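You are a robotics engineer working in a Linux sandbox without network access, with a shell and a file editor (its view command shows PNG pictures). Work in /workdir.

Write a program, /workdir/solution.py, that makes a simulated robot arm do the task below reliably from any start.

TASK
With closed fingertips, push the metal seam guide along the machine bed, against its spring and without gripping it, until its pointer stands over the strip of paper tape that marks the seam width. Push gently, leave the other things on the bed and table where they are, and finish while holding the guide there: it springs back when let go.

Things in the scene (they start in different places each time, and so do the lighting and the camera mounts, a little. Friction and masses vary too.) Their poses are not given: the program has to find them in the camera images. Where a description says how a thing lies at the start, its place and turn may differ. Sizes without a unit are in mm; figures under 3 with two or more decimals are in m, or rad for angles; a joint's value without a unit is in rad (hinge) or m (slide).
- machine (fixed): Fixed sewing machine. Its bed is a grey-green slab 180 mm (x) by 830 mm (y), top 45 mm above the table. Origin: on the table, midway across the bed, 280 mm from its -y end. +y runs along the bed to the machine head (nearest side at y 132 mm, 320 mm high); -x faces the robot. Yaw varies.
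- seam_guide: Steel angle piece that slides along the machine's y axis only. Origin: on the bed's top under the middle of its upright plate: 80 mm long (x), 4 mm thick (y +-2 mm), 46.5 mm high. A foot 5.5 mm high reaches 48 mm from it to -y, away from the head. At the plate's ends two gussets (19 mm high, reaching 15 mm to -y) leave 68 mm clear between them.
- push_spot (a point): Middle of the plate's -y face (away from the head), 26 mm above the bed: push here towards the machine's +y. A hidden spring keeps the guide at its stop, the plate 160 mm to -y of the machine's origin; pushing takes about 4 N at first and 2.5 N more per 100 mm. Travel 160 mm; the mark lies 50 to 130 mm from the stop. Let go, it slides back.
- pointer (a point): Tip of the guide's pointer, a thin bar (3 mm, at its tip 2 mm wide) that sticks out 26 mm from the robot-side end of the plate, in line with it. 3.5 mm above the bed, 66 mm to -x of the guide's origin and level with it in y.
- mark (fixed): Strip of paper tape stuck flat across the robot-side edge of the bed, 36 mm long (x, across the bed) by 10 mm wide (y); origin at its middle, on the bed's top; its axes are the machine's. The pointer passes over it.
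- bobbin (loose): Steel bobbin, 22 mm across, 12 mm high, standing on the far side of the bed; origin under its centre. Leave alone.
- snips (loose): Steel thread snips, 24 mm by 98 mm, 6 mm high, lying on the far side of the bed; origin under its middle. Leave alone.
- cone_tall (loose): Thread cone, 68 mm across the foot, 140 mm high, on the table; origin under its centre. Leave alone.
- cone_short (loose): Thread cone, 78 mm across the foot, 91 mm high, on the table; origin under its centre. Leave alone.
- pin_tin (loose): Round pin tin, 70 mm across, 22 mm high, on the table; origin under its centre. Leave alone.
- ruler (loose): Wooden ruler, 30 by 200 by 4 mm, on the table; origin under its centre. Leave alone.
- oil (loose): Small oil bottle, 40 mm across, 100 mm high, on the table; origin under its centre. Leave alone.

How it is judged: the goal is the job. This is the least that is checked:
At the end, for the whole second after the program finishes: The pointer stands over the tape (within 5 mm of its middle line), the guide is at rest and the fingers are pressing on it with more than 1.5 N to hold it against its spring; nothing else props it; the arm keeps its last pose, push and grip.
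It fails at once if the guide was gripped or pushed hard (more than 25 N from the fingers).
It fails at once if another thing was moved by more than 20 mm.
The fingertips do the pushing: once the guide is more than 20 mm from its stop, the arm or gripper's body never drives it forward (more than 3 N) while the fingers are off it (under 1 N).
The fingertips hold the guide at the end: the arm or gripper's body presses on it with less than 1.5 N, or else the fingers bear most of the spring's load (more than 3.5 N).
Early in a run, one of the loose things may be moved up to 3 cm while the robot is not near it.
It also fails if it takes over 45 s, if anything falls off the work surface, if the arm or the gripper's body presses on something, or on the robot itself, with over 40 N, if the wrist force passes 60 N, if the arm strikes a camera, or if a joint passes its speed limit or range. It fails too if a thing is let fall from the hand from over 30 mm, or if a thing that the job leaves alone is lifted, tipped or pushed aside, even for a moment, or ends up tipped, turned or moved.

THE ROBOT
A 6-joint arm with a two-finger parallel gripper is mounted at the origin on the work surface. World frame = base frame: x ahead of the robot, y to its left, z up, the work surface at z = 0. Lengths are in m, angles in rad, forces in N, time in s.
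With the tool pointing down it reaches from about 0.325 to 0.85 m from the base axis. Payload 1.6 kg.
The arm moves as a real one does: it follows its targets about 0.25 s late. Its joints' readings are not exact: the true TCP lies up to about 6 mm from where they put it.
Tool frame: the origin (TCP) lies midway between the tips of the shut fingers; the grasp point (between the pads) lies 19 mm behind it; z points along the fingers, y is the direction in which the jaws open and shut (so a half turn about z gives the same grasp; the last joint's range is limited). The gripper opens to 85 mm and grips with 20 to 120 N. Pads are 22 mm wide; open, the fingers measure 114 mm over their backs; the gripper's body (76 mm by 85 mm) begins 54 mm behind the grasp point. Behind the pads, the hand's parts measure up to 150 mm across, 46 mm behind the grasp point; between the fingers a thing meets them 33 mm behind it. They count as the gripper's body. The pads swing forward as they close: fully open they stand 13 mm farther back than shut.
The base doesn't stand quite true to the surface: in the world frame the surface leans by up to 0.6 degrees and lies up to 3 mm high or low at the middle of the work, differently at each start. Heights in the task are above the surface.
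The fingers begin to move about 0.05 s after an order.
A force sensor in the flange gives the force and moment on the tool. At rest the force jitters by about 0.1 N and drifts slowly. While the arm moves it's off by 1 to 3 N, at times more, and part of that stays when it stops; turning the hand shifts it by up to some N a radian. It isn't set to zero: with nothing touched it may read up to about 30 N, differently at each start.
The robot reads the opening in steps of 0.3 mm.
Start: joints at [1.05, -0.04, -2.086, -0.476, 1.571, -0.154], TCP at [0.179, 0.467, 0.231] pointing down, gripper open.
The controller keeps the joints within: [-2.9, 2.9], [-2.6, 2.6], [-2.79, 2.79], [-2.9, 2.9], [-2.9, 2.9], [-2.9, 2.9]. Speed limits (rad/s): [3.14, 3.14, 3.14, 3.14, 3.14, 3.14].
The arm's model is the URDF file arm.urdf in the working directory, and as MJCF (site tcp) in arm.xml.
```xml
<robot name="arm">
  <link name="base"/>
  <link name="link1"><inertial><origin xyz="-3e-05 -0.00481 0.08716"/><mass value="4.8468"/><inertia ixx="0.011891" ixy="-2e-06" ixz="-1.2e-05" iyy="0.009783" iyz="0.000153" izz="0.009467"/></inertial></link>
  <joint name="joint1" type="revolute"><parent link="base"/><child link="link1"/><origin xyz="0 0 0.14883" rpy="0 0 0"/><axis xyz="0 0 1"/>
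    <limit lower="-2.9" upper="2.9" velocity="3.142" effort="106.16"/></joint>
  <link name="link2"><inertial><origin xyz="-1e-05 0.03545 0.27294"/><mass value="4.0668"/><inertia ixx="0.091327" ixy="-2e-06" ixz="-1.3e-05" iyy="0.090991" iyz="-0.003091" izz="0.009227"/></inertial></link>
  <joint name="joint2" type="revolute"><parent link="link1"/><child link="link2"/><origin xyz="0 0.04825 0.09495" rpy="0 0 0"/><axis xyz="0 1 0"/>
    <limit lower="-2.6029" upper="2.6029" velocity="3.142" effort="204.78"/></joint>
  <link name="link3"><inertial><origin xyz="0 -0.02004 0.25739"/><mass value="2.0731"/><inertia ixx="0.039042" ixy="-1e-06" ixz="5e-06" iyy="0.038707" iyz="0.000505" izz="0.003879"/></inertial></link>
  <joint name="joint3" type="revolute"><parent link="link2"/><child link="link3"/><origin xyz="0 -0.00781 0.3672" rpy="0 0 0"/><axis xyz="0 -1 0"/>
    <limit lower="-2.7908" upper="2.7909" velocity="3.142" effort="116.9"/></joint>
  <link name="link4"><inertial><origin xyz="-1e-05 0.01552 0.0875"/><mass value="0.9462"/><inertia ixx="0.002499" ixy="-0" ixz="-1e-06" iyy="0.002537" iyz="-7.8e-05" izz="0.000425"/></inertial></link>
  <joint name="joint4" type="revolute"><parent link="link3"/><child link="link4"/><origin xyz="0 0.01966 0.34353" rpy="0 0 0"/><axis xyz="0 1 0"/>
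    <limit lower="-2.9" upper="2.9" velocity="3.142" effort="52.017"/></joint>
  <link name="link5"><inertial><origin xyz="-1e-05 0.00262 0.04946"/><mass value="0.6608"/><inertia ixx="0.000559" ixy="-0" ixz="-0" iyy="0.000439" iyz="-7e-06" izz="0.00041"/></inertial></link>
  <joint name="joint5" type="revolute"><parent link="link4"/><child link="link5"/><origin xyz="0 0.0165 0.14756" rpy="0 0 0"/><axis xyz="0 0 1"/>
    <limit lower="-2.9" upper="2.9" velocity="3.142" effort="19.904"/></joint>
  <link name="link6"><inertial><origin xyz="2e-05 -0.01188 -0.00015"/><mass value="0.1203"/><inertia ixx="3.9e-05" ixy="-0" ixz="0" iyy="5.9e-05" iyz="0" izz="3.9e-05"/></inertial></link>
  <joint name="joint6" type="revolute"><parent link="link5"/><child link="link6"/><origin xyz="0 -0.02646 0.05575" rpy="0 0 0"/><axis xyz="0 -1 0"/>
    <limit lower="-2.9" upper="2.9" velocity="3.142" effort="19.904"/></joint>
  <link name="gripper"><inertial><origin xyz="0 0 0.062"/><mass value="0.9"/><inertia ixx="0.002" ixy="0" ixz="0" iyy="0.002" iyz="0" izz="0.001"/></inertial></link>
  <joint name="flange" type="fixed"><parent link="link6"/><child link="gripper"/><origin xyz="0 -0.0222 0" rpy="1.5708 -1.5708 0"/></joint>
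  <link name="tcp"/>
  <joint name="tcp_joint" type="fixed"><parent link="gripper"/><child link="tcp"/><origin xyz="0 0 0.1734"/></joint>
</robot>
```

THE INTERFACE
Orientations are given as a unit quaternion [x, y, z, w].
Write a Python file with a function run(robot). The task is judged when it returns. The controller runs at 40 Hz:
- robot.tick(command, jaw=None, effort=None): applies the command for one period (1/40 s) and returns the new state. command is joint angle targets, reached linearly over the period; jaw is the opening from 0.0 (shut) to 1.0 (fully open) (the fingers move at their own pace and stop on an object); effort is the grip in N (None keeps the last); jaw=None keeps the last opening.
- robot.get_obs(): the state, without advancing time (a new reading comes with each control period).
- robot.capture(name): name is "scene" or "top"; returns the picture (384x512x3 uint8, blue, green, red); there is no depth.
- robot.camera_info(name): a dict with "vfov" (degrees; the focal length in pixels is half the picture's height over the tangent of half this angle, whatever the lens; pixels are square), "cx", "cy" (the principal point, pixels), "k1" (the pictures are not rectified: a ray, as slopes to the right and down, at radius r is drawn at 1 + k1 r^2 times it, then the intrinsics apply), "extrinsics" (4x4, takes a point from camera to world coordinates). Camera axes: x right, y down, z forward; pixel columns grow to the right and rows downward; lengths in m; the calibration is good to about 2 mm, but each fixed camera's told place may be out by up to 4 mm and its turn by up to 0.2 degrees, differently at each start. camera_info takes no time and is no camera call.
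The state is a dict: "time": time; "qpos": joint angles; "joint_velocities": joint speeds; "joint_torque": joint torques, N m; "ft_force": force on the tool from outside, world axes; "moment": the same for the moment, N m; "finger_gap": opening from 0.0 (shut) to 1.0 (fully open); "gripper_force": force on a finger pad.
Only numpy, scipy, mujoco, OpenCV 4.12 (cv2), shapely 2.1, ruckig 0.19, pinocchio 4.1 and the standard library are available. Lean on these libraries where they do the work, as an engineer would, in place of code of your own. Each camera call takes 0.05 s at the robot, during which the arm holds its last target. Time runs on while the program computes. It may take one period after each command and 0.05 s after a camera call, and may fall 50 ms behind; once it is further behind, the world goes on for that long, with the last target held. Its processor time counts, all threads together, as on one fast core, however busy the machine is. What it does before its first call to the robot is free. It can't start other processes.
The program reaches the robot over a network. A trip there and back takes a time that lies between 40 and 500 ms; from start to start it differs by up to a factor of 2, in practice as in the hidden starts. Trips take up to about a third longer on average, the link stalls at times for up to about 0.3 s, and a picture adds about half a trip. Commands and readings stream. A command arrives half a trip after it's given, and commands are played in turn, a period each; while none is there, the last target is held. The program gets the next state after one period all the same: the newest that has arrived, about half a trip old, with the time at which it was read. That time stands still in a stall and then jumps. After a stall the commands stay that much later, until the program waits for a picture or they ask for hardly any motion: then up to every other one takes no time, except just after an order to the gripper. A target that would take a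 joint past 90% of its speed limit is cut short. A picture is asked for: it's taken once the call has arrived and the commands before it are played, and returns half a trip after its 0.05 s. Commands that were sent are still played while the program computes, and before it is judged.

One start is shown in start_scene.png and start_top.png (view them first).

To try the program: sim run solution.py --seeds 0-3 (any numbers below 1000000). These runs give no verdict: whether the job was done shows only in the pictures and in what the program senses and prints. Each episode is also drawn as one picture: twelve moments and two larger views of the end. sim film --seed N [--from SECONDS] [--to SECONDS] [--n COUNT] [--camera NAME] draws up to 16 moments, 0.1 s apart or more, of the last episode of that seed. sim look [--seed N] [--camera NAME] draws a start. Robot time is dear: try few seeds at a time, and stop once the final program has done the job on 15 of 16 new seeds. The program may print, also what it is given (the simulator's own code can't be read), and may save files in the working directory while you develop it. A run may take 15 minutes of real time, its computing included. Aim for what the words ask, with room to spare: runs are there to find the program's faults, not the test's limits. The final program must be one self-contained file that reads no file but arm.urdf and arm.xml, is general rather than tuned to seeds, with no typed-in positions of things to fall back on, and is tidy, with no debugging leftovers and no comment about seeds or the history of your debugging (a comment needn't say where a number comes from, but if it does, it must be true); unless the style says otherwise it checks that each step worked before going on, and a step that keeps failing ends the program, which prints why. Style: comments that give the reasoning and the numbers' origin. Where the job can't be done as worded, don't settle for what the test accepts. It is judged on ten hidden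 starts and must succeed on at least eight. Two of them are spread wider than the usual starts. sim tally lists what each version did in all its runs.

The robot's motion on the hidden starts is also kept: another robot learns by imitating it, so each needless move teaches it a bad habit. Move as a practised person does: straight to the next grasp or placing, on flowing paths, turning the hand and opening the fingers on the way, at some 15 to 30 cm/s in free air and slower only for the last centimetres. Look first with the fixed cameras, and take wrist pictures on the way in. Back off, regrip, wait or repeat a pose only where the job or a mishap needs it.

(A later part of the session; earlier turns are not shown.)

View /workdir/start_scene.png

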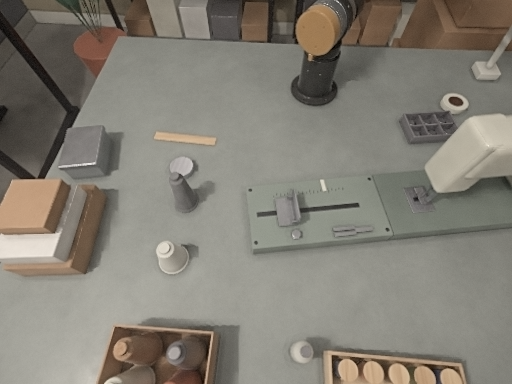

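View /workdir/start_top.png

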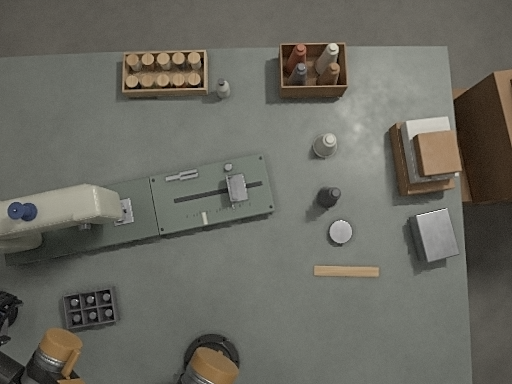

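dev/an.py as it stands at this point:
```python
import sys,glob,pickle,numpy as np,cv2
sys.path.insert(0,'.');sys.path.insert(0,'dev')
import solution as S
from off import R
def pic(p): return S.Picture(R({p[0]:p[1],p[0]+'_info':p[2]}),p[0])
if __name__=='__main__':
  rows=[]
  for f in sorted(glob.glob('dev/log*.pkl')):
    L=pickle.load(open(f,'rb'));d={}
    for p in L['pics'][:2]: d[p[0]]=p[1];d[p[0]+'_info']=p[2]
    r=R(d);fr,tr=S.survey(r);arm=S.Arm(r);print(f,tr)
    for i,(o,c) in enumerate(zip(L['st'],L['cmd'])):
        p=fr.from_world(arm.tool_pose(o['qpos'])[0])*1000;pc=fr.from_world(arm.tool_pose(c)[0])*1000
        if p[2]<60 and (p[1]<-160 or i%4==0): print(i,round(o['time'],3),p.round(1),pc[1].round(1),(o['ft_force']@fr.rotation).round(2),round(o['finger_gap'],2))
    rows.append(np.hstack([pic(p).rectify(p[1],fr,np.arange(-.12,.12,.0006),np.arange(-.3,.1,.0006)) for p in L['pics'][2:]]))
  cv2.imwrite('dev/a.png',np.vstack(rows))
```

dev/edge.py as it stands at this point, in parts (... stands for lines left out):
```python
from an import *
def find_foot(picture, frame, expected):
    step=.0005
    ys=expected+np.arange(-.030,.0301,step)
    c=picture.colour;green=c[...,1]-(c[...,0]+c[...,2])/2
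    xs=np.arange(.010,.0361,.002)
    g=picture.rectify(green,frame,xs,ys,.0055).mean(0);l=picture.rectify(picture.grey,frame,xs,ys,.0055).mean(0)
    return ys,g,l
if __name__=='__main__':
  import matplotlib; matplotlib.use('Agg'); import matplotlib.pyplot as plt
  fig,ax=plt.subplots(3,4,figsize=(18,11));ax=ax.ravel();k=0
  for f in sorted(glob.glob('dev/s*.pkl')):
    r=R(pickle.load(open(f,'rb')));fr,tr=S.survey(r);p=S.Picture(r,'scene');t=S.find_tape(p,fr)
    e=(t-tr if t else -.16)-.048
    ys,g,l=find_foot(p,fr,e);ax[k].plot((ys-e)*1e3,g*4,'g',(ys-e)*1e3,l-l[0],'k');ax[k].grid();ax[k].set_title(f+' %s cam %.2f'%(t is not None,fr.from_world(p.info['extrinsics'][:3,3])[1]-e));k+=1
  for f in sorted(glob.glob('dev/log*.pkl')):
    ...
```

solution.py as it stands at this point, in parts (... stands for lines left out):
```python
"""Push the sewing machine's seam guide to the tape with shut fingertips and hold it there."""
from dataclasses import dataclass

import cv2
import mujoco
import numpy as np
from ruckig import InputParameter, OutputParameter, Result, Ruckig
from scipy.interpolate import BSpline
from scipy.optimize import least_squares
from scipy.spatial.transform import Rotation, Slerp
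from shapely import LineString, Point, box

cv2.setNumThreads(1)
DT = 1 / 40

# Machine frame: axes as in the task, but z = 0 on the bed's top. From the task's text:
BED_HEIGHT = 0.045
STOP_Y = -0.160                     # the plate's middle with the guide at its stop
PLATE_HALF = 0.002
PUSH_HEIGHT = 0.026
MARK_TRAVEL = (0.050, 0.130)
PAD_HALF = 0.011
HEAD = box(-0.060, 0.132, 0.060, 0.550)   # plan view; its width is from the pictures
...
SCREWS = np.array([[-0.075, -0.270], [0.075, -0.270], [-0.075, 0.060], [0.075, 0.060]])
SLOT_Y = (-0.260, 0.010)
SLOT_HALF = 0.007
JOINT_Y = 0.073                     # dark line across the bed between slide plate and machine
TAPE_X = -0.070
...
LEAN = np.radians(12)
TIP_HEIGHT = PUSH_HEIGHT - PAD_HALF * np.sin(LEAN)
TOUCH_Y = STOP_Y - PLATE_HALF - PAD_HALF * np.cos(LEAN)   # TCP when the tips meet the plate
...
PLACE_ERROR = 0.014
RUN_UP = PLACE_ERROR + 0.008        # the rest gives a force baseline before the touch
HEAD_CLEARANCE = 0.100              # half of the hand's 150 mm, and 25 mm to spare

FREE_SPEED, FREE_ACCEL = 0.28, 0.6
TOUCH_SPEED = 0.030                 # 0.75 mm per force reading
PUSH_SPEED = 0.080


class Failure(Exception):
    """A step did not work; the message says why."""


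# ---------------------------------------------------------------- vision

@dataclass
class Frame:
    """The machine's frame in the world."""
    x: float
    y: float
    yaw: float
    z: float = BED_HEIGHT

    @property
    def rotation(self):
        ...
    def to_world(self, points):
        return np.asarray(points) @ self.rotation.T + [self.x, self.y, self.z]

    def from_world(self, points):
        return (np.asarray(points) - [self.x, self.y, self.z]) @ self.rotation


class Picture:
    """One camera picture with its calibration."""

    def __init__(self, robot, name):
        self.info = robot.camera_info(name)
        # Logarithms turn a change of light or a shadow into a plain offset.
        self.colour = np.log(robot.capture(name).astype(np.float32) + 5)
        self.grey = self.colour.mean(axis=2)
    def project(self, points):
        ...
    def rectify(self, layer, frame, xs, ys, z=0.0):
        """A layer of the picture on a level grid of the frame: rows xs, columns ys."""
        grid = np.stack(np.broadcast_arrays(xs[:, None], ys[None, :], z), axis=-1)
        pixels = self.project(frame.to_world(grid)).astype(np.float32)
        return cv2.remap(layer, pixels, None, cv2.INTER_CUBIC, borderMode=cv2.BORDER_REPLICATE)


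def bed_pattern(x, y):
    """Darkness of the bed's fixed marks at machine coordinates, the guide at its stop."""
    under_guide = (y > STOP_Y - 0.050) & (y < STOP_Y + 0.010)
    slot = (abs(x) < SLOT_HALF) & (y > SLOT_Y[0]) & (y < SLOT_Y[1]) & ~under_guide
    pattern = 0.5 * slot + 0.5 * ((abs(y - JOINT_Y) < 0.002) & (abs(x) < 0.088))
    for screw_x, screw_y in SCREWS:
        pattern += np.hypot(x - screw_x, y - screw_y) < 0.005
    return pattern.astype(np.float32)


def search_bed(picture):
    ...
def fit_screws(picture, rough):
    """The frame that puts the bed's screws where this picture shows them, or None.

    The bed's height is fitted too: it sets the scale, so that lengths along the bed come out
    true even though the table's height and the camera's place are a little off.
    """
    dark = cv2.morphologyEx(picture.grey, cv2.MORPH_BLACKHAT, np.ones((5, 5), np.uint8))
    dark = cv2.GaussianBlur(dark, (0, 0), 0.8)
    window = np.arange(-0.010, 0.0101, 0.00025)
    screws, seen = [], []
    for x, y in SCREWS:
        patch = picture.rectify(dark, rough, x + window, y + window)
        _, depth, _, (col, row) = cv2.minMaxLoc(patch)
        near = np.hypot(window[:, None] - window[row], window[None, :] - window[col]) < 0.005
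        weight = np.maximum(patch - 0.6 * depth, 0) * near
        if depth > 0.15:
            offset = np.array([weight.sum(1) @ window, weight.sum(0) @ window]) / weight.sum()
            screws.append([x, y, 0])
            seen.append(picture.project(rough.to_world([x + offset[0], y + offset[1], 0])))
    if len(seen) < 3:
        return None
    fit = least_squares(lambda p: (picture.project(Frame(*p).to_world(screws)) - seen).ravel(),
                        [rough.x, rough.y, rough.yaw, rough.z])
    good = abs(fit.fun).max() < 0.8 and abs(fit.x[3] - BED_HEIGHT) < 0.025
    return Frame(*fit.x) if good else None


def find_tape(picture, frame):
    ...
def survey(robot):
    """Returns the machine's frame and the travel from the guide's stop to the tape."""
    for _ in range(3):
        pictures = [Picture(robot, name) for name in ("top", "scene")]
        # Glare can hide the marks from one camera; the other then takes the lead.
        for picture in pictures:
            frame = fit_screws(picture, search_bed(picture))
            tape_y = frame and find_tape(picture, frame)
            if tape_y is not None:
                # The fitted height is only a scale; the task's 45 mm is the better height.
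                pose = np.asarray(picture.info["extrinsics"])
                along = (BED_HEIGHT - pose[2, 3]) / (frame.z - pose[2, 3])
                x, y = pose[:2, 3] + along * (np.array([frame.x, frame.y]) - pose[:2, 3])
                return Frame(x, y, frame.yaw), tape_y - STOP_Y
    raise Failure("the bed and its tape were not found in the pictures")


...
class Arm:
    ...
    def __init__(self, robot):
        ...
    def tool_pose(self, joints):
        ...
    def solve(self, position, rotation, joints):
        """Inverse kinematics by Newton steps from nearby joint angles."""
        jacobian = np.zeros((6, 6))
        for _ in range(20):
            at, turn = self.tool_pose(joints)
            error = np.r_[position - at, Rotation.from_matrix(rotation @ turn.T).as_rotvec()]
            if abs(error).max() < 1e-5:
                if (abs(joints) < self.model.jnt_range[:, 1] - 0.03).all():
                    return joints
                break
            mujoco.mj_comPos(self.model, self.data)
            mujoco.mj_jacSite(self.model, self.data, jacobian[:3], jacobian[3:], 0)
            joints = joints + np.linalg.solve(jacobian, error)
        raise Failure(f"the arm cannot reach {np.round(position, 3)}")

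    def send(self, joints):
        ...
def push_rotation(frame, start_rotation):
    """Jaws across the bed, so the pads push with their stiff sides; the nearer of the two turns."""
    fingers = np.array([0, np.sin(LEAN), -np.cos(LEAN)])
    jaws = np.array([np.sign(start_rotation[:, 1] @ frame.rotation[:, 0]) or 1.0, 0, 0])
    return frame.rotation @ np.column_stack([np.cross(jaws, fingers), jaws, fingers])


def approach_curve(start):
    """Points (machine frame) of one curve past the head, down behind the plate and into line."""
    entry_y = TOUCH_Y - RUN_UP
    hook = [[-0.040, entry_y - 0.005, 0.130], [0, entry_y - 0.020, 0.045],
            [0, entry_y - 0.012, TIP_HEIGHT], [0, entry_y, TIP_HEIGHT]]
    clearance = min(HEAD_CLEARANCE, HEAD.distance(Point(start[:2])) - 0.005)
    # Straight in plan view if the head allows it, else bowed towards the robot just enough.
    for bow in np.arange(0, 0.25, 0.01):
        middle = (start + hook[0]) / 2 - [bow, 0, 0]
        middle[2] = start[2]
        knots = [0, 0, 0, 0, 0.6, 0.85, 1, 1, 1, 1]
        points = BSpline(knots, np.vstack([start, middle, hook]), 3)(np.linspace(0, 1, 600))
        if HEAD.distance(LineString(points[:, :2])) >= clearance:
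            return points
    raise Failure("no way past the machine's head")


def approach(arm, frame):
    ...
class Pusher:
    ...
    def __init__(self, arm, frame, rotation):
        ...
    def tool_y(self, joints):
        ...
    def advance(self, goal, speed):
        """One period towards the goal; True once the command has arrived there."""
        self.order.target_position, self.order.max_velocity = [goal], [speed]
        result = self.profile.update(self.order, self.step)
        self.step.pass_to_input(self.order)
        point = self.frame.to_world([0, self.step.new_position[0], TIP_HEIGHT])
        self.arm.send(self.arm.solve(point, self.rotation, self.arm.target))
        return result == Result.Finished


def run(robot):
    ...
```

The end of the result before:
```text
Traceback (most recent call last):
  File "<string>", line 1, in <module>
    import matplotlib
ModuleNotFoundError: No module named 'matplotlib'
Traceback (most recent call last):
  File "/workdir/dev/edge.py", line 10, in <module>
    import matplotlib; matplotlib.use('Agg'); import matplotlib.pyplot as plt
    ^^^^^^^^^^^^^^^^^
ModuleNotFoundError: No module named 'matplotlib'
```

```bash
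cd /workdir; cat > dev/edge.py <<'E'
from an import *
def prof(picture, frame, expected):
    step=.0005
    ys=expected+np.arange(-.030,.0301,step)
    c=picture.colour;green=c[...,1]-(c[...,0]+c[...,2])/2
    xs=np.arange(.010,.0361,.002)
    g=picture.rectify(green,frame,xs,ys,.0055).mean(0);l=picture.rectify(picture.grey,frame,xs,ys,.0055).mean(0)
    return ys,g,l
def plot(g,l,t):
    im=np.full((300,480,3),255,'u1');x=np.arange(len(g))*4
    for k in range(0,481,40): cv2.line(im,(k,0),(k,300),(220,220,220) if k!=240 else (0,0,255))
    cv2.line(im,(0,170),(480,170),(200,200,200))
    cv2.polylines(im,[np.c_[x,170-g*1000].astype('i4')],0,(0,160,0),2);cv2.polylines(im,[np.c_[x,170-(l-l[0])*250].astype('i4')],0,(0,0,0))
    cv2.putText(im,t,(5,15),0,.5,(0,0,0));return im
out=[]
for f in sorted(glob.glob('dev/s*.pkl')):
    r=R(pickle.load(open(f,'rb')));fr,tr=S.survey(r);p=S.Picture(r,'scene');t=S.find_tape(p,fr)
    e=(t-tr if t else -.16)-.048
    ys,g,l=prof(p,fr,e);out.append(plot(g,l,f+' %s cam %.2f'%(t is not None,fr.from_world(p.info['extrinsics'][:3,3])[1]-e)))
for f in sorted(glob.glob('dev/log*.pkl')):
    L=pickle.load(open(f,'rb'));d={}
    for p in L['pics'][:2]: d[p[0]]=p[1];d[p[0]+'_info']=p[2]
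    r=R(d);fr,tr=S.survey(r);e=S.find_tape(S.Picture(r,'scene'),fr)-.048
    ys,g,l=prof(pic(L['pics'][2]),fr,e);out.append(plot(g,l,f))
cv2.imwrite('dev/a.png',np.vstack([np.hstack(out[i:i+3]) for i in range(0,12,3)]))
E
python3 dev/edge.py
```

View /workdir/dev/a.png

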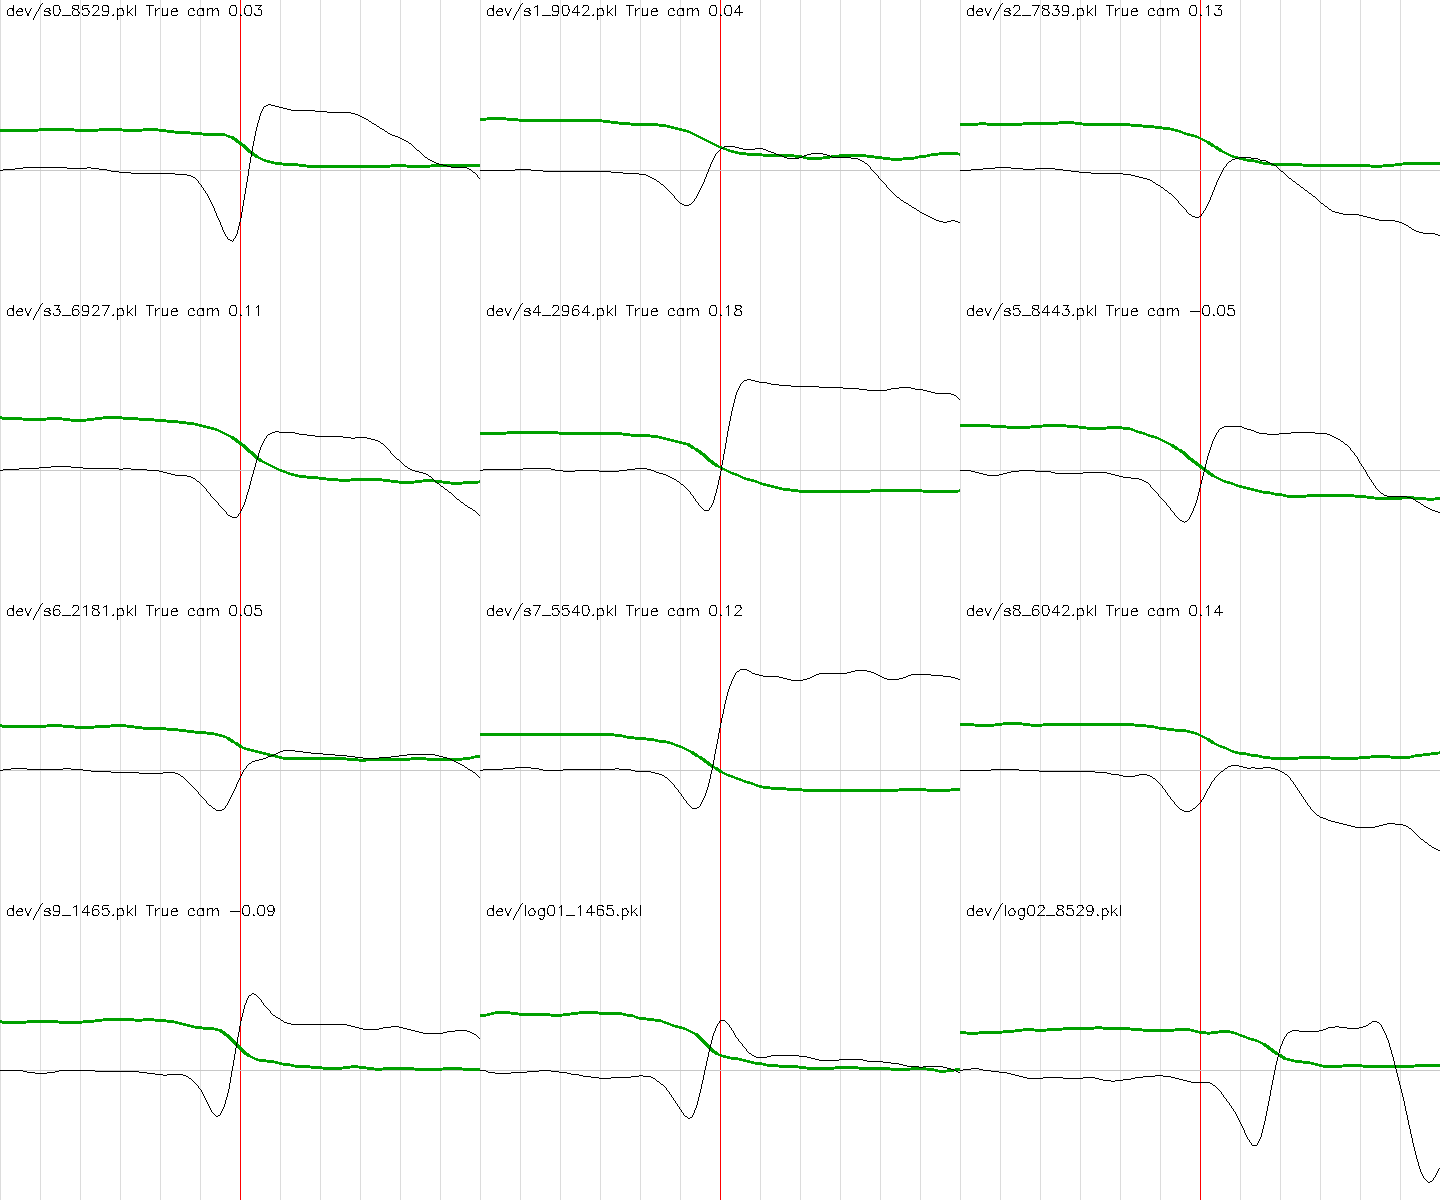

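```bash
cd /workdir; cat > solution.py <<'E'
"""Push the sewing machine's seam guide to the tape with shut fingertips and hold it there.

The cameras place the machine only to about a centimetre relative to the fingers, and the tape
allows 5 mm. So the job is done in relative terms:
  1. one picture gives the distance from the guide's stop to the tape, scaled by the bed's screws;
  2. the hand flies in one curve past the machine's head and comes down behind the plate;
  3. the wrist force shows where the tips meet the plate, and they go on by that distance;
  4. the hand then hides pointer and tape, so the last check is on the guide's foot instead.
"""
from dataclasses import dataclass
from itertools import combinations

import cv2
import mujoco
import numpy as np
from ruckig import InputParameter, OutputParameter, Result, Ruckig
from scipy.interpolate import BSpline
from scipy.optimize import least_squares
from scipy.spatial.transform import Rotation, Slerp
from shapely import LineString, Point, box

cv2.setNumThreads(1)
DT = 1 / 40

# Machine frame: axes as in the task, but z = 0 on the bed's top. From the task's text:
BED_HEIGHT = 0.045
STOP_Y = -0.160                     # the plate's middle with the guide at its stop
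PLATE_HALF = 0.002
FOOT_LENGTH, FOOT_HEIGHT = 0.048, 0.0055
PUSH_HEIGHT = 0.026
MARK_TRAVEL = (0.050, 0.130)
PAD_HALF = 0.011
# Measured on pictures rectified to the bed's top:
SCREWS = np.array([[-0.075, -0.270], [0.075, -0.270], [-0.075, 0.060], [0.075, 0.060]])
SLOT_Y, SLOT_HALF = (-0.260, 0.010), 0.007
JOINT_Y = 0.073                     # the dark line across the bed
TAPE_X = -0.070
HEAD = box(-0.060, 0.132, 0.060, 0.550)   # plan view: width from the pictures, length from the task

# The fingers lean so that their tips lead and the wider linkage stays off the plate's top edge.
LEAN = np.radians(12)
TIP_HEIGHT = PUSH_HEIGHT - PAD_HALF * np.sin(LEAN)
TOUCH_Y = STOP_Y - PLATE_HALF - PAD_HALF * np.cos(LEAN)   # the TCP when the tips meet the plate
# Camera place (4 mm), camera turn (0.2 degrees at 1.2 m: 4 mm), calibration (2 mm), arm (6 mm).
PLACE_ERROR = 0.016
ENTRY_Y = TOUCH_Y - PLACE_ERROR - 0.008   # 8 mm more, for a force baseline before the touch
HEAD_CLEARANCE = 0.100              # half of the hand's 150 mm, and 25 mm to spare

FREE_SPEED, FREE_ACCEL = 0.28, 0.6
TOUCH_SPEED = 0.035                 # under 1 mm per force reading
PUSH_SPEED = 0.10

TOUCH_FORCE = 2.2                   # about half of the 4 N that the guide takes at its stop
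FORCE_LIMIT = 18.0                  # the spring needs under 8 N; 25 N counts as pushing hard
POINTER_TOLERANCE = 0.0025          # half of the 5 mm that the tape allows
TRIES = 3


class Failure(Exception):
    """A step did not work; the message says why."""


# ---------------------------------------------------------------- vision

@dataclass
class Frame:
    """The machine's frame in the world."""
    x: float
    y: float
    yaw: float
    z: float = BED_HEIGHT

    @property
    def rotation(self):
        return Rotation.from_euler("z", self.yaw).as_matrix()

    def to_world(self, points):
        return np.asarray(points) @ self.rotation.T + [self.x, self.y, self.z]

    def from_world(self, points):
        return (np.asarray(points) - [self.x, self.y, self.z]) @ self.rotation


class Picture:
    """One camera picture with its calibration."""

    def __init__(self, robot, name):
        self.info = robot.camera_info(name)
        self.pose = np.asarray(self.info["extrinsics"])
        # Logarithms turn a change of light or a shadow into a plain offset.
        blue, green, red = cv2.split(np.log(robot.capture(name).astype(np.float32) + 5))
        self.grey = (blue + green + red) / 3
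        self.greenness = green - (blue + red) / 2

    def project(self, points):
        rays = (points - self.pose[:3, 3]) @ self.pose[:3, :3]
        slopes = rays[..., :2] / rays[..., 2:]
        slopes *= 1 + self.info["k1"] * (slopes ** 2).sum(axis=-1, keepdims=True)
        focal = self.grey.shape[0] / 2 / np.tan(np.radians(self.info["vfov"]) / 2)
        return focal * slopes + [self.info["cx"], self.info["cy"]]

    def rectify(self, layer, frame, xs, ys, z=0.0):
        """A layer of the picture on a level grid of the frame: rows xs, columns ys."""
        grid = np.stack(np.broadcast_arrays(xs[:, None], ys[None, :], z), axis=-1)
        pixels = self.project(frame.to_world(grid)).astype(np.float32)
        return cv2.remap(layer, pixels, None, cv2.INTER_CUBIC, borderMode=cv2.BORDER_REPLICATE)


def bed_pattern(x, y):
    """Darkness of the bed's fixed marks at machine coordinates, the guide at its stop."""
    under_guide = (y > STOP_Y - FOOT_LENGTH) & (y < STOP_Y + 0.010)
    slot = (abs(x) < SLOT_HALF) & (y > SLOT_Y[0]) & (y < SLOT_Y[1]) & ~under_guide
    joint = (abs(y - JOINT_Y) < 0.002) & (abs(x) < 0.088)
    pattern = 0.5 * (slot | joint)
    for screw_x, screw_y in SCREWS:
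        pattern += np.hypot(x - screw_x, y - screw_y) < 0.005
    return pattern.astype(np.float32)


def search_bed(picture):
    """Rough machine frame: the best match of the bed's pattern in front of the robot."""
    cell = 0.003
    xs, ys = np.arange(0.15, 0.95, cell), np.arange(-0.65, 0.55, cell)
    view = picture.rectify(picture.grey, Frame(0, 0, 0), xs, ys)
    # Keeps dark marks under 21 mm wide; the cap stops a few black things from outvoting them.
    dark = np.minimum(cv2.morphologyEx(view, cv2.MORPH_BLACKHAT, np.ones((7, 7), np.uint8)), 0.4)
    dx, dy = np.meshgrid(np.arange(-0.21, 0.21, cell), np.arange(-0.30, 0.12, cell), indexing="ij")
    matches = []
    for yaw in np.radians(np.arange(-30, 30.1, 2)):
        cos, sin = np.cos(yaw), np.sin(yaw)
        x, y = cos * dx + sin * dy, cos * dy - sin * dx
        template = cv2.GaussianBlur(bed_pattern(x, y), (0, 0), 0.8)
        # With zero mean over this end of the bed, marks where it is bare count against a match.
        on_bed = (abs(x) < 0.088) & (y > -0.278) & (y < JOINT_Y + 0.010)
        template = (template - template[on_bed].mean()) * on_bed
        _, score, _, (col, row) = cv2.minMaxLoc(cv2.matchTemplate(dark, template, cv2.TM_CCORR))
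        matches.append((score, xs[row] - dx[0, 0], ys[col] - dy[0, 0], yaw))
    return Frame(*max(matches)[1:])


def fit_screws(picture, rough):
    """The frame that puts the bed's screws where this picture shows them, or None.

    The bed's height is fitted too: it sets the scale, so that lengths along the bed come out
    true even though the table's height and the camera's place are a little off.
    """
    dark = cv2.morphologyEx(picture.grey, cv2.MORPH_BLACKHAT, np.ones((5, 5), np.uint8))
    dark = cv2.GaussianBlur(dark, (0, 0), 0.8)
    window = np.arange(-0.012, 0.0121, 0.00025)
    found = []
    for x, y in SCREWS:
        patch = picture.rectify(dark, rough, x + window, y + window)
        _, depth, _, (col, row) = cv2.minMaxLoc(patch)
        if depth > 0.15:
            near = np.hypot(window[:, None] - window[row], window[None, :] - window[col]) < 0.005
            weight = np.maximum(patch - 0.6 * depth, 0) * near
            dx, dy = np.array([weight.sum(1) @ window, weight.sum(0) @ window]) / weight.sum()
            found.append(([x, y, 0], picture.project(rough.to_world([x + dx, y + dy, 0]))))

    def fit(pairs):
        screws, pixels = zip(*pairs)
        return least_squares(lambda p: np.ravel(picture.project(Frame(*p).to_world(screws)) - pixels),
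                             [rough.x, rough.y, rough.yaw, rough.z])

    # The snips or the bobbin may lie on a screw; three that agree are enough.
    for count in (4, 3):
        best = min(map(fit, combinations(found, count)), key=lambda f: f.cost, default=None)
        if best is not None and abs(best.fun).max() < 0.6 and abs(best.x[3] - BED_HEIGHT) < 0.025:
            return Frame(*best.x)
    return None


def find_travel(picture, frame):
    """Distance from the guide's stop to the tape's middle line, or None."""
    step = 0.0005
    travels = np.arange(MARK_TRAVEL[0] - 0.025, MARK_TRAVEL[1] + 0.025, step)
    strip = picture.rectify(picture.grey, frame, TAPE_X + np.arange(-0.012, 0.0101, 0.002),
                            STOP_Y + travels)
    # The tape is 10 mm wide: keep what is brighter than its surroundings and under 20 mm wide.
    bright = cv2.morphologyEx(strip.mean(axis=0, keepdims=True), cv2.MORPH_TOPHAT,
                              np.ones((1, 41), np.uint8))[0]
    peak = np.argmax(np.convolve(bright, np.ones(21), "same"))
    if bright[peak] < 0.10:
        return None
    # Saturating the weights makes the centroid the midpoint of the tape's two edges.
    weight = np.clip((bright / bright[peak] - 0.3) / 0.4, 0, 1)
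    weight *= abs(travels - travels[peak]) < 0.009
    return weight @ travels / weight.sum() if 0.006 < weight.sum() * step < 0.014 else None


def find_foot(picture, frame, travel):
    """Machine y of the rear edge of the guide's foot, within 20 mm of that travel, or None."""
    step = 0.0005
    ys = STOP_Y + travel - FOOT_LENGTH + np.arange(-60, 61) * step
    xs = np.arange(0.022, 0.0361, 0.002)   # the end that faces the scene camera, clear of the hand
    green, grey = (picture.rectify(layer, frame, xs, ys, FOOT_HEIGHT).mean(axis=0)
                   for layer in (picture.greenness, picture.grey))
    # Colour tells green bed from steel whatever the shadows, but it is blurred over millimetres.
    drop = np.correlate(green, np.r_[np.ones(20), 0, -np.ones(20)] / 20, "valid")
    edge = 20 + np.argmax(drop)
    # Brightness is sharp: it rises from a thin dark line to the foot's top.
    near = slice(edge - 7, edge + 8)
    rise = np.gradient(grey)[near]
    # The black hand is not green either, but it is much darker than the bed.
    hidden = grey[edge + 4:edge + 10].mean() < grey[edge - 18:edge - 10].mean() - 0.3
    if drop.max() < 0.012 or rise.max() < 0.012 or hidden:
        return None
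    weight = np.maximum(rise - rise.max() / 2, 0)
    return weight @ ys[near] / weight.sum()


def survey(robot):
    """The machine's frame, the travel from stop to tape, and the scene camera's picture."""
    for _ in range(TRIES):
        top, scene = Picture(robot, "top"), Picture(robot, "scene")
        # The top camera leads because the scene camera often has glare on the bed.
        for picture in (top, scene):
            frame = fit_screws(picture, search_bed(picture))
            travel = frame and find_travel(picture, frame)
            if travel is not None:
                # The fitted height is good as a scale only: slide back along the line of sight
                # to the bed's known height.
                eye = picture.pose[:3, 3]
                along = (BED_HEIGHT - eye[2]) / (frame.z - eye[2])
                x, y, _ = eye + along * (frame.to_world([0, 0, 0]) - eye)
                return Frame(x, y, frame.yaw), travel, scene
    raise Failure("the bed and its tape were not found in the pictures")


def pointer_offset(robot, before, frame, travel):
    """How far the pointer is past the tape by the scene camera, or None if it cannot tell.

    The same edge is measured at the stop and now, so the camera's misplacement cancels.
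    """
    frame = fit_screws(before, frame) or frame
    start, end = find_foot(before, frame, 0), find_foot(Picture(robot, "scene"), frame, travel)
    return None if start is None or end is None else end - start - travel


# ---------------------------------------------------------------- motion

class Arm:
    """Kinematics, and the stream of commands and readings."""

    def __init__(self, robot):
        self.model = mujoco.MjModel.from_xml_path("arm.xml")
        self.data = mujoco.MjData(self.model)
        self.robot = robot
        self.state = robot.get_obs()
        self.target = np.array(self.state["qpos"])
        self.free_force = np.array(self.state["ft_force"])   # the sensor is not zeroed

    def tool_pose(self, joints):
        self.data.qpos[:] = joints
        mujoco.mj_kinematics(self.model, self.data)
        return self.data.site_xpos[0].copy(), self.data.site_xmat[0].reshape(3, 3).copy()

    def solve(self, position, rotation, joints):
        """Inverse kinematics by Newton steps from nearby joint angles."""
        jacobian = np.zeros((6, 6))
        for _ in range(20):
            at, turn = self.tool_pose(joints)
            error = np.r_[position - at, Rotation.from_matrix(rotation @ turn.T).as_rotvec()]
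            if abs(error).max() < 1e-5:
                if (abs(joints) < self.model.jnt_range[:, 1] - 0.03).all():
                    return joints
                break
            mujoco.mj_comPos(self.model, self.data)
            mujoco.mj_jacSite(self.model, self.data, jacobian[:3], jacobian[3:], 0)
            joints = joints + np.linalg.solve(jacobian, error)
        raise Failure(f"the arm cannot reach {np.round(position, 3)}")

    def send(self, joints):
        """One period with the fingers shut at the lightest grip."""
        self.target = joints
        self.state = self.robot.tick(joints, jaw=0.0, effort=20.0)
        force = np.linalg.norm(self.state["ft_force"] - self.free_force)
        if force > FORCE_LIMIT:
            # The commands run ahead of the arm; taking the lead back stops the force from growing.
            for share in np.linspace(0.1, 1, 10):
                self.robot.tick(joints + share * (self.state["qpos"] - joints))
            raise Failure(f"the hand met {force:.0f} N, more than the spring can explain")


def push_rotation(frame, start_rotation):
    """Jaws across the bed, so the pads push with their stiff sides; the nearer of the two turns."""
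    fingers = np.array([0, np.sin(LEAN), -np.cos(LEAN)])
    jaws = np.array([np.copysign(1, start_rotation[:, 1] @ frame.rotation[:, 0]), 0, 0])
    return frame.rotation @ np.column_stack([np.cross(jaws, fingers), jaws, fingers])


def approach_curve(start):
    """Points (machine frame) of one curve past the head, down behind the plate and into line."""
    # This hook crosses the 46.5 mm plate at twice its height and ends level, heading along +y.
    hook = [[-0.040, ENTRY_Y - 0.005, 0.130], [0, ENTRY_Y - 0.020, 0.045],
            [0, ENTRY_Y - 0.012, TIP_HEIGHT], [0, ENTRY_Y, TIP_HEIGHT]]
    knots = [0, 0, 0, 0, 0.6, 0.85, 1, 1, 1, 1]
    clearance = min(HEAD_CLEARANCE, HEAD.distance(Point(start[:2])) - 0.005)
    # Straight in plan view if the head allows it, else bowed towards the robot just enough.
    for bow in np.arange(0, 0.25, 0.01):
        middle = [(start[0] + hook[0][0]) / 2 - bow, (start[1] + hook[0][1]) / 2, start[2]]
        points = BSpline(knots, np.vstack([start, middle, hook]), 3)(np.linspace(0, 1, 600))
        if HEAD.distance(LineString(points[:, :2])) >= clearance:
            return points
    raise Failure("no way past the machine's head")


def approach(arm, frame):
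    """Flies to the entry, turning and shutting on the way; arrives moving. Returns the turn."""
    position, start_rotation = arm.tool_pose(arm.target)
    rotation = push_rotation(frame, start_rotation)
    turn = Slerp([0, 1], Rotation.from_matrix([start_rotation, rotation]))
    points = frame.to_world(approach_curve(frame.from_world(position)))
    arc = np.r_[0, np.cumsum(np.linalg.norm(np.diff(points, axis=0), axis=1))]
    # All of it is solved before the first move, so a pose out of reach stops nothing halfway.
    plan, done, speed = [arm.target], 0.0, 0.0
    while True:
        # The speed fades with the distance left, over about the last 8 cm.
        speed = min(speed + FREE_ACCEL * DT, FREE_SPEED, TOUCH_SPEED + 3 * (arc[-1] - done))
        done += speed * DT
        if done >= arc[-1]:
            break
        # Turning shifts the force reading, so it ends 8 cm before the entry.
        share = min(done / (arc[-1] - 0.08), 1)
        point = np.array([np.interp(done, arc, axis) for axis in points.T])
        plan.append(arm.solve(point, turn(share ** 2 * (3 - 2 * share)).as_matrix(), plan[-1]))
    for joints in plan[1:]:
        arm.send(joints)
    if arm.state["finger_gap"] > 0.05:
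        raise Failure("the fingers did not shut")
    return rotation


class Pusher:
    """Moves the fingertips along the guide's line. Places are the TCP's machine y."""

    def __init__(self, arm, frame, rotation):
        self.arm, self.frame, self.rotation = arm, frame, rotation
        self.profile, self.order, self.step = Ruckig(1, DT), InputParameter(1), OutputParameter(1)
        self.order.current_position = [self.place(arm.target)]
        self.order.current_velocity = [TOUCH_SPEED]
        self.order.max_acceleration, self.order.max_jerk = [0.25], [2.0]
        # One entry per new reading. Place and force are read together, so however late they
        # arrive, the place at which the force rose is known exactly.
        self.places, self.forces = [], []
        self.read_at = None
        self.unloaded = 0.0   # the force reading just before the touch

    def place(self, joints):
        return self.frame.from_world(self.arm.tool_pose(joints)[0])[1]

    def advance(self, goal, speed):
        """One period towards the goal; True once the command has arrived there."""
        self.order.target_position, self.order.max_velocity = [goal], [speed]
        result = self.profile.update(self.order, self.step)
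        self.step.pass_to_input(self.order)
        point = self.frame.to_world([0, self.step.new_position[0], TIP_HEIGHT])
        self.arm.send(self.arm.solve(point, self.rotation, self.arm.target))
        state = self.arm.state
        if state["time"] != self.read_at:
            self.read_at = state["time"]
            self.places.append(self.place(state["qpos"]))
            self.forces.append(-state["ft_force"] @ self.frame.rotation[:, 1])
        return result == Result.Finished

    def move(self, goal):
        """Goes to the goal and returns once the arm is there and has all but stopped."""
        for _ in range(round(6 / DT)):
            arrived = self.advance(goal, PUSH_SPEED)
            if arrived and abs(self.places[-1] - goal) < 0.003 and np.ptp(self.places[-6:]) < 0.0004:
                return
        raise Failure("the arm did not come to rest at its goal")

    def felt_touch(self):
        """The place of a force step that has lasted for the last three readings, or None."""
        if len(self.forces) < 12 or self.places[-3] < TOUCH_Y - PLACE_ERROR - 0.004:
            return None
        # The reading wanders while the arm moves, so the baseline is a recent one.
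        self.unloaded = np.median(self.forces[-16:-4])
        if min(self.forces[-3:]) < self.unloaded + TOUCH_FORCE:
            return None
        first = len(self.forces) - 3
        while self.forces[first - 1] >= self.unloaded + TOUCH_FORCE:
            first -= 1
        return (self.places[first - 1] + self.places[first]) / 2

    def touch(self, travel):
        """Creeps on until the plate is felt and returns where; the fingers keep moving."""
        for _ in range(TRIES):
            self.places, self.forces = [], []
            for _ in range(round(4 / DT)):
                # The news comes late, so aim where even the earliest touch cannot pass the tape.
                self.advance(TOUCH_Y + travel - PLACE_ERROR, TOUCH_SPEED)
                place = self.felt_touch()
                if place is not None:
                    return place
                if self.places and self.places[-1] > TOUCH_Y + PLACE_ERROR + 0.008:
                    break
            self.move(ENTRY_Y - 0.005)
        raise Failure("the fingers did not meet the guide where the pictures show it")

    def load(self):
        """The force with which the fingers press on the guide."""
        return np.mean(self.forces[-5:]) - self.unloaded


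def set_guide(robot):
    """Does the job and returns a line on how it ended."""
    arm = Arm(robot)
    frame, travel, before = survey(robot)
    pusher = Pusher(arm, frame, approach(arm, frame))
    goal = pusher.touch(travel) + travel
    for _ in range(TRIES):
        pusher.move(goal)
        if pusher.load() < TOUCH_FORCE:
            raise Failure(f"the fingers hold only {pusher.load():.1f} N: the guide has slipped off")
        report = f"holding the guide {travel * 1000:.1f} mm from its stop with {pusher.load():.1f} N"
        offset = pointer_offset(robot, before, frame, travel)
        # A reading that asks for a place that no error of camera and arm explains is a false edge.
        if offset is None or abs(goal - offset - travel - TOUCH_Y) > PLACE_ERROR + 0.004:
            return f"{report}, by touch alone: the camera could not make out its foot"
        if abs(offset) <= POINTER_TOLERANCE:
            return f"{report}; the camera puts the pointer {offset * 1000:+.1f} mm from the tape's middle"
        goal -= offset
    raise Failure(f"the pointer stays {offset * 1000:+.1f} mm from the tape's middle")


def run(robot):
    try:
        print("Done:", set_guide(robot))
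    except Failure as failure:
        print("Stopped:", failure)
E
cat > dev/off2.py <<'E'
from an import *
for f in sorted(glob.glob('dev/s*.pkl')):
    r=R(pickle.load(open(f,'rb')));fr,tr,sc=S.survey(r);f2=S.fit_screws(sc,fr)
    e=S.find_foot(sc,f2 or fr,0);print(f,round(tr,4),f2 and round(S.find_travel(sc,f2),4),e and round(e,4))
rng=np.random.default_rng(0);bad=0;rm=[];q6=[];cl=[]
for i in range(150):
    fr=S.Frame(rng.uniform(.46,.64),rng.uniform(-.14,.19),rng.uniform(-.33,.33));r.q=[]
    r.get_obs=lambda:{'qpos':np.array([1.05,-0.04,-2.086,-0.476,1.571,-0.154]),'ft_force':np.zeros(3)}
    def tick(q,**k): r.q.append(q);return {'qpos':q,'ft_force':np.zeros(3),'finger_gap':0}
    r.tick=tick;arm=S.Arm(r)
    try: S.approach(arm,fr)
    except S.Failure as e: print(fr,e);continue
    q=np.array(r.q);P=np.array([arm.tool_pose(x)[0] for x in q]);M=fr.from_world(P)
    k=(abs(M[:,1]+.16)<.03)&(M[:,2]>.03)
    rm.append((np.hypot(*P[:,:2].T).min(),q[:,5].min(),q[:,2].min(),abs(np.diff(q,axis=0)).max()*40,M[k,2].min(),fr.x,fr.y,fr.yaw))
rm=np.array(rm);print(rm.min(0).round(3),rm.max(0).round(3));print(rm[np.argsort(rm[:,0])[:8]].round(3))
E
python3 dev/off2.py; cat solution.py dev/wrap_tail.py > dev/logged.py; sim run dev/logged.py --seeds 4-7
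```

```text
dev/s0_8529.pkl 0.0841 None -0.2141
dev/s1_9042.pkl 0.1231 None -0.2132
dev/s2_7839.pkl 0.1091 0.1089 -0.2076
dev/s3_6927.pkl 0.0853 0.0852 -0.2077
dev/s4_2964.pkl 0.0802 0.0799 -0.2066
dev/s5_8443.pkl 0.0808 0.0741 -0.21
dev/s6_2181.pkl 0.1198 0.12 -0.2074
dev/s7_5540.pkl 0.1006 0.1004 -0.2074
dev/s8_6042.pkl 0.1241 0.124 -0.2076
dev/s9_1465.pkl 0.0807 0.0808 -0.2093
[ 0.24  -2.563 -2.609  0.772  0.088  0.462 -0.138 -0.33 ] [ 0.451 -1.51  -2.257  1.619  0.104  0.639  0.187  0.328]
[[ 0.24  -2.543 -2.58   1.619  0.089  0.464 -0.086  0.253]
 [ 0.249 -2.563 -2.575  1.55   0.09   0.473 -0.117  0.243]
 [ 0.299 -2.53  -2.531  1.331  0.089  0.554 -0.111  0.318]
 [ 0.3   -2.073 -2.589  1.127  0.093  0.462 -0.02  -0.278]
 [ 0.303 -2.352 -2.549  1.26   0.092  0.473 -0.059  0.049]
 [ 0.304 -2.327 -2.549  1.156  0.092  0.477 -0.138 -0.117]
 [ 0.304 -2.483 -2.53   1.327  0.089  0.531 -0.073  0.289]
 [ 0.305 -2.376 -2.543  1.301  0.09   0.485 -0.037  0.143]]
seed 4: ran (9.53 s, 0.09 s of it while the program computed)
  peaks (forces smoothed over 0.04 s; joint_speed as a share of its limit): {'wrist_N': 8.84, 'joint_speed': 0.29}
  printed:
    Done: holding the guide 80.2 mm from its stop with 6.1 N; the camera puts the pointer -0.1 mm from the tape's middle
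seed 5: ran (8.68 s, 0.09 s of it while the program computed)
  peaks (forces smoothed over 0.04 s; joint_speed as a share of its limit): {'wrist_N': 8.68, 'joint_speed': 0.3}
  printed:
    Done: holding the guide 80.8 mm from its stop with 6.2 N; the camera puts the pointer -0.9 mm from the tape's middle
seed 6: ran (9.4 s, 0.09 s of it while the program computed)
  peaks (forces smoothed over 0.04 s; joint_speed as a share of its limit): {'wrist_N': 9.53, 'joint_speed': 0.33}
  printed:
    Done: holding the guide 100.6 mm from its stop with 6.5 N; the camera puts the pointer -0.3 mm from the tape's middle
seed 7: ran (8.37 s, 0.09 s of it while the program computed)
  peaks (forces smoothed over 0.04 s; joint_speed as a share of its limit): {'wrist_N': 9.78, 'joint_speed': 0.33}
  printed:
    Done: holding the guide 119.8 mm from its stop with 7.2 N; the camera puts the pointer -2.3 mm from the tape's middle
seed 4 drawn, picture: /workdir/pics/film_16_4.png
seed 5 drawn, picture: /workdir/pics/film_16_5.png
seed 6 drawn, picture: /workdir/pics/film_16_6.png
seed 7 drawn, picture: /workdir/pics/film_16_7.png
4 run
```

```bash
cd /workdir; cat > dev/an2.py <<'E'
from an import *
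r=R(pickle.load(open('dev/s5_8443.pkl','rb')));fr,tr,sc=S.survey(r);f2=S.fit_screws(sc,fr);print(fr,f2)
rows=[]
for f in sorted(glob.glob('dev/log*.pkl'))[int(sys.argv[1]):]:
    L=pickle.load(open(f,'rb'));d={}
    for p in L['pics'][:2]: d[p[0]]=p[1];d[p[0]+'_info']=p[2]
    r=R(d);fr,tr,sc=S.survey(r);arm=S.Arm.__new__(S.Arm);import mujoco;arm.model=mujoco.MjModel.from_xml_path('arm.xml');arm.data=mujoco.MjData(arm.model)
    f2=S.fit_screws(sc,fr);g=f2 or fr;e=pic(L['pics'][-1])
    Y=np.array([fr.from_world(arm.tool_pose(o['qpos'])[0]) for o in L['st']])*1000;F=np.array([-o['ft_force']@fr.rotation[:,1] for o in L['st']])
    cy=fr.from_world(arm.tool_pose(L['cmd'][-1])[0])[1]*1000;t=cy-tr*1000;i=np.nonzero((Y[:,1]>t)&(Y[:,2]<30))[0][0]
    print(f,'travel %.1f'%(tr*1e3),'scene',f2 and round(f2.z,4),round((S.find_travel(sc,g) or 0)*1e3,1),'touch-exp %.1f'%(t-S.TOUCH_Y*1e3),'end-cmd %.1f'%(Y[-1,1]-cy),'foot',np.round([S.find_foot(sc,g,0)*1e3,(S.find_foot(e,g,tr)-tr)*1e3],1))
    print('   ',(Y[i-4:i+5,1]-t).round(1),(F[i-4:i+5]-np.median(F[i-14:i-3])).round(1))
    xs,ys=np.arange(-.1,.1,.0006),np.arange(-.29,.08,.0006)
    a,b=sc.rectify(d['scene'],g,xs,ys),e.rectify(L['pics'][-1][1],g,xs,ys)
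    for im,tt in((a,0),(b,tr)):
        c=int(round((-.208+tt+.29)/.0006));im[:90:2,c]=im[245::2,c]=(0,0,255)
    rows.append(np.hstack([a,b]))
cv2.imwrite('dev/a.png',np.vstack(rows[-4:]))
E
python3 dev/an2.py 2
```

View /workdir/dev/a.png

```text
Frame(x=np.float64(0.5492041609172011), y=np.float64(0.1405620957366898), yaw=np.float64(-0.0898715753386558), z=0.045) Frame(x=np.float64(0.5594833365271232), y=np.float64(0.13905926789343892), yaw=np.float64(-0.08995729051030281), z=np.float64(0.06896944479303901))
dev/log03_2181.pkl travel 119.8 scene 0.0479 120.0 touch-exp -0.4 end-cmd -1.3 foot [-207.4 -209.7]
    [-2.8 -2.2 -1.3 -0.2  0.2  0.1  0.6  1.5  2.3] [ 0.2 -0.   0.1 -0.1  3.6  2.8  4.9  4.5  5. ]
dev/log04_8443.pkl travel 80.8 scene 0.069 74.1 touch-exp 2.0 end-cmd -1.2 foot [-210.  -210.9]
    [-3.3 -2.4 -2.1 -0.6  0.3  1.   1.9  3.3  4.2] [5.  4.4 3.9 4.6 4.5 4.3 4.2 4.6 4.3]
dev/log05_5540.pkl travel 100.6 scene 0.0497 100.4 touch-exp 1.9 end-cmd -2.0 foot [-207.4 -207.7]
    [-2.5 -1.9 -1.5 -0.5  0.   1.1  1.7  2.8  3.4] [4.9 4.4 4.5 4.4 4.5 4.3 4.6 4.2 4.3]
dev/log06_2964.pkl travel 80.2 scene 0.0519 79.9 touch-exp 2.5 end-cmd -1.9 foot [-206.6 -206.7]
    [-2.4 -1.9 -1.3 -0.6  0.4  1.3  2.1  2.7  3.9] [4.7 5.1 4.3 4.4 4.1 4.7 4.6 4.6 4.7]
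```

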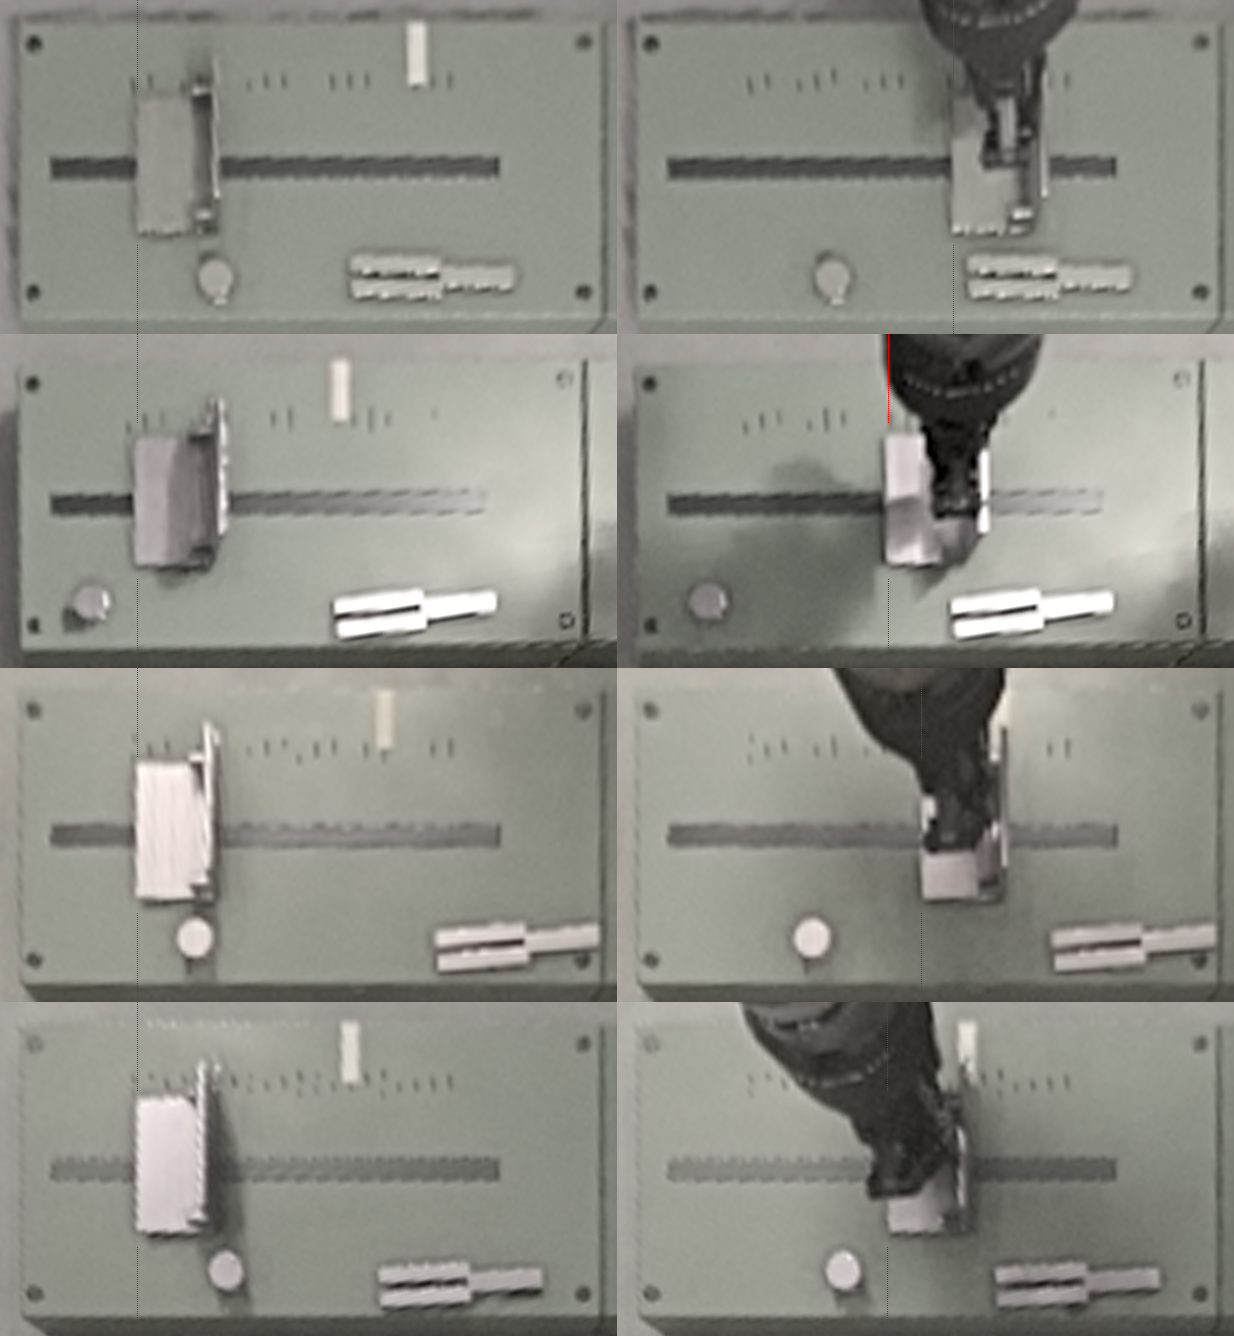

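```bash
cd /workdir; cat > dev/an3.py <<'E'
from an import *
import mujoco
for f in sorted(glob.glob('dev/log*.pkl'))[int(sys.argv[1]):]:
    L=pickle.load(open(f,'rb'));d={}
    for p in L['pics'][:2]: d[p[0]]=p[1];d[p[0]+'_info']=p[2]
    r=R(d);fr,tr,sc=S.survey(r);arm=S.Arm.__new__(S.Arm);arm.model=mujoco.MjModel.from_xml_path('arm.xml');arm.data=mujoco.MjData(arm.model)
    g=S.fit_screws(sc,fr)
    if g is None or abs(g.z-.045)>.012: g=fr
    Y=np.array([fr.from_world(arm.tool_pose(o['qpos'])[0]) for o in L['st']])*1000;F=np.array([-o['ft_force']@fr.rotation[:,1] for o in L['st']])
    C=np.array([fr.from_world(arm.tool_pose(c)[0])[1] for c in L['cmd']])*1000
    i=[i for i in range(20,len(F)-3) if Y[i,2]<30 and F[i:i+3].min()>np.median(F[i-13:i-1])+2.2][0];t=(Y[i,1]+Y[i-1,1])/2
    print(f,'travel %.1f touch-exp %.1f'%(tr*1e3,t-S.TOUCH_Y*1e3),(F[i-3:i+4]-np.median(F[i-13:i-1])).round(1),(Y[i-3:i+4,1]-t).round(1),'z',Y[i,2].round(1))
    for p in L['pics'][2:]:
        if p[0]!='scene':continue
        k=p[3]-1;G=t+tr*1e3;a,b=S.find_foot(pic(p),g,tr),S.find_foot(sc,g,0)
        print('   t %.2f cmd %.1f'%(L['st'][k]['time'],C[k]-G),'meas',(Y[k-20:k+1:4,1]-G).round(1),'cam',a and b and round((a-b-tr)*1e3,1),'cam(topframe) %.1f'%((S.find_foot(pic(p),fr,tr)-S.find_foot(sc,fr,0)-tr)*1e3))
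E
python3 dev/an3.py 0
```

```text
dev/log01_1465.pkl travel 80.7 touch-exp -0.0 [0.2 0.1 1.2 4.9 4.6 4.7 4.4] [-1.5 -0.7 -0.3  0.3  0.9  1.3  1.7] z 23.4
   t 7.38 cmd -0.0 meas [-1.7 -1.2 -0.9 -0.8 -0.7 -0.7] cam -0.9 cam(topframe) -1.2
dev/log02_8529.pkl travel 84.1 touch-exp -9.3 [0.  0.1 0.5 4.4 4.6 4.3 4.6] [-1.7 -1.3 -0.3  0.3  0.6  1.3  2. ] z 23.4
   t 7.89 cmd 9.3 meas [8.6 8.7 8.7 8.7 8.8 8.8] cam 8.0 cam(topframe) 8.0
dev/log03_2181.pkl travel 119.8 touch-exp -0.4 [-0.   0.1 -0.1  3.6  2.8  4.9  4.5] [-2.2 -1.3 -0.2  0.2  0.1  0.6  1.5] z 23.0
   t 6.88 cmd -0.0 meas [-9.7 -5.8 -3.2 -2.1 -1.5 -1.3] cam -2.3 cam(topframe) -1.6
dev/log04_8443.pkl travel 80.8 touch-exp -1.8 [ 0.   0.2 -0.1  3.1  2.9  5.   4.4] [-1.7 -0.9 -0.3  0.3  0.2  0.5  1.4] z 23.8
   t 6.34 cmd -0.0 meas [-9.  -4.9 -2.8 -1.9 -1.4 -1.1] cam -0.9 cam(topframe) -0.9
   t 7.24 cmd 3.8 meas [-0.7  0.   1.1  1.9  2.4  2.6] cam 2.2 cam(topframe) 2.2
dev/log05_5540.pkl travel 100.6 touch-exp -1.1 [ 0.3  0.2 -0.1  4.9  4.5  4.6  4.5] [-2.5 -1.1 -0.5  0.5  1.   1.5  2.5] z 23.6
   t 7.13 cmd -0.0 meas [-10.4  -6.3  -4.3  -2.8  -2.2  -1.9] cam -3.0 cam(topframe) -2.3
   t 7.96 cmd 3.0 meas [-1.7 -1.4 -0.7  0.1  0.7  0.9] cam -0.3 cam(topframe) 0.3
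dev/log06_2964.pkl travel 80.2 touch-exp -0.3 [0.2 0.5 0.2 4.9 5.2 4.5 4.5] [-2.4 -1.3 -0.3  0.3  0.9  1.5  2.1] z 23.4
   t 7.11 cmd -0.0 meas [-9.3 -5.6 -3.6 -2.6 -2.1 -1.8] cam -2.8 cam(topframe) -1.8
   t 8.02 cmd 2.8 meas [-1.6 -1.5 -1.  -0.   0.6  0.8] cam -0.1 cam(topframe) 0.9
```

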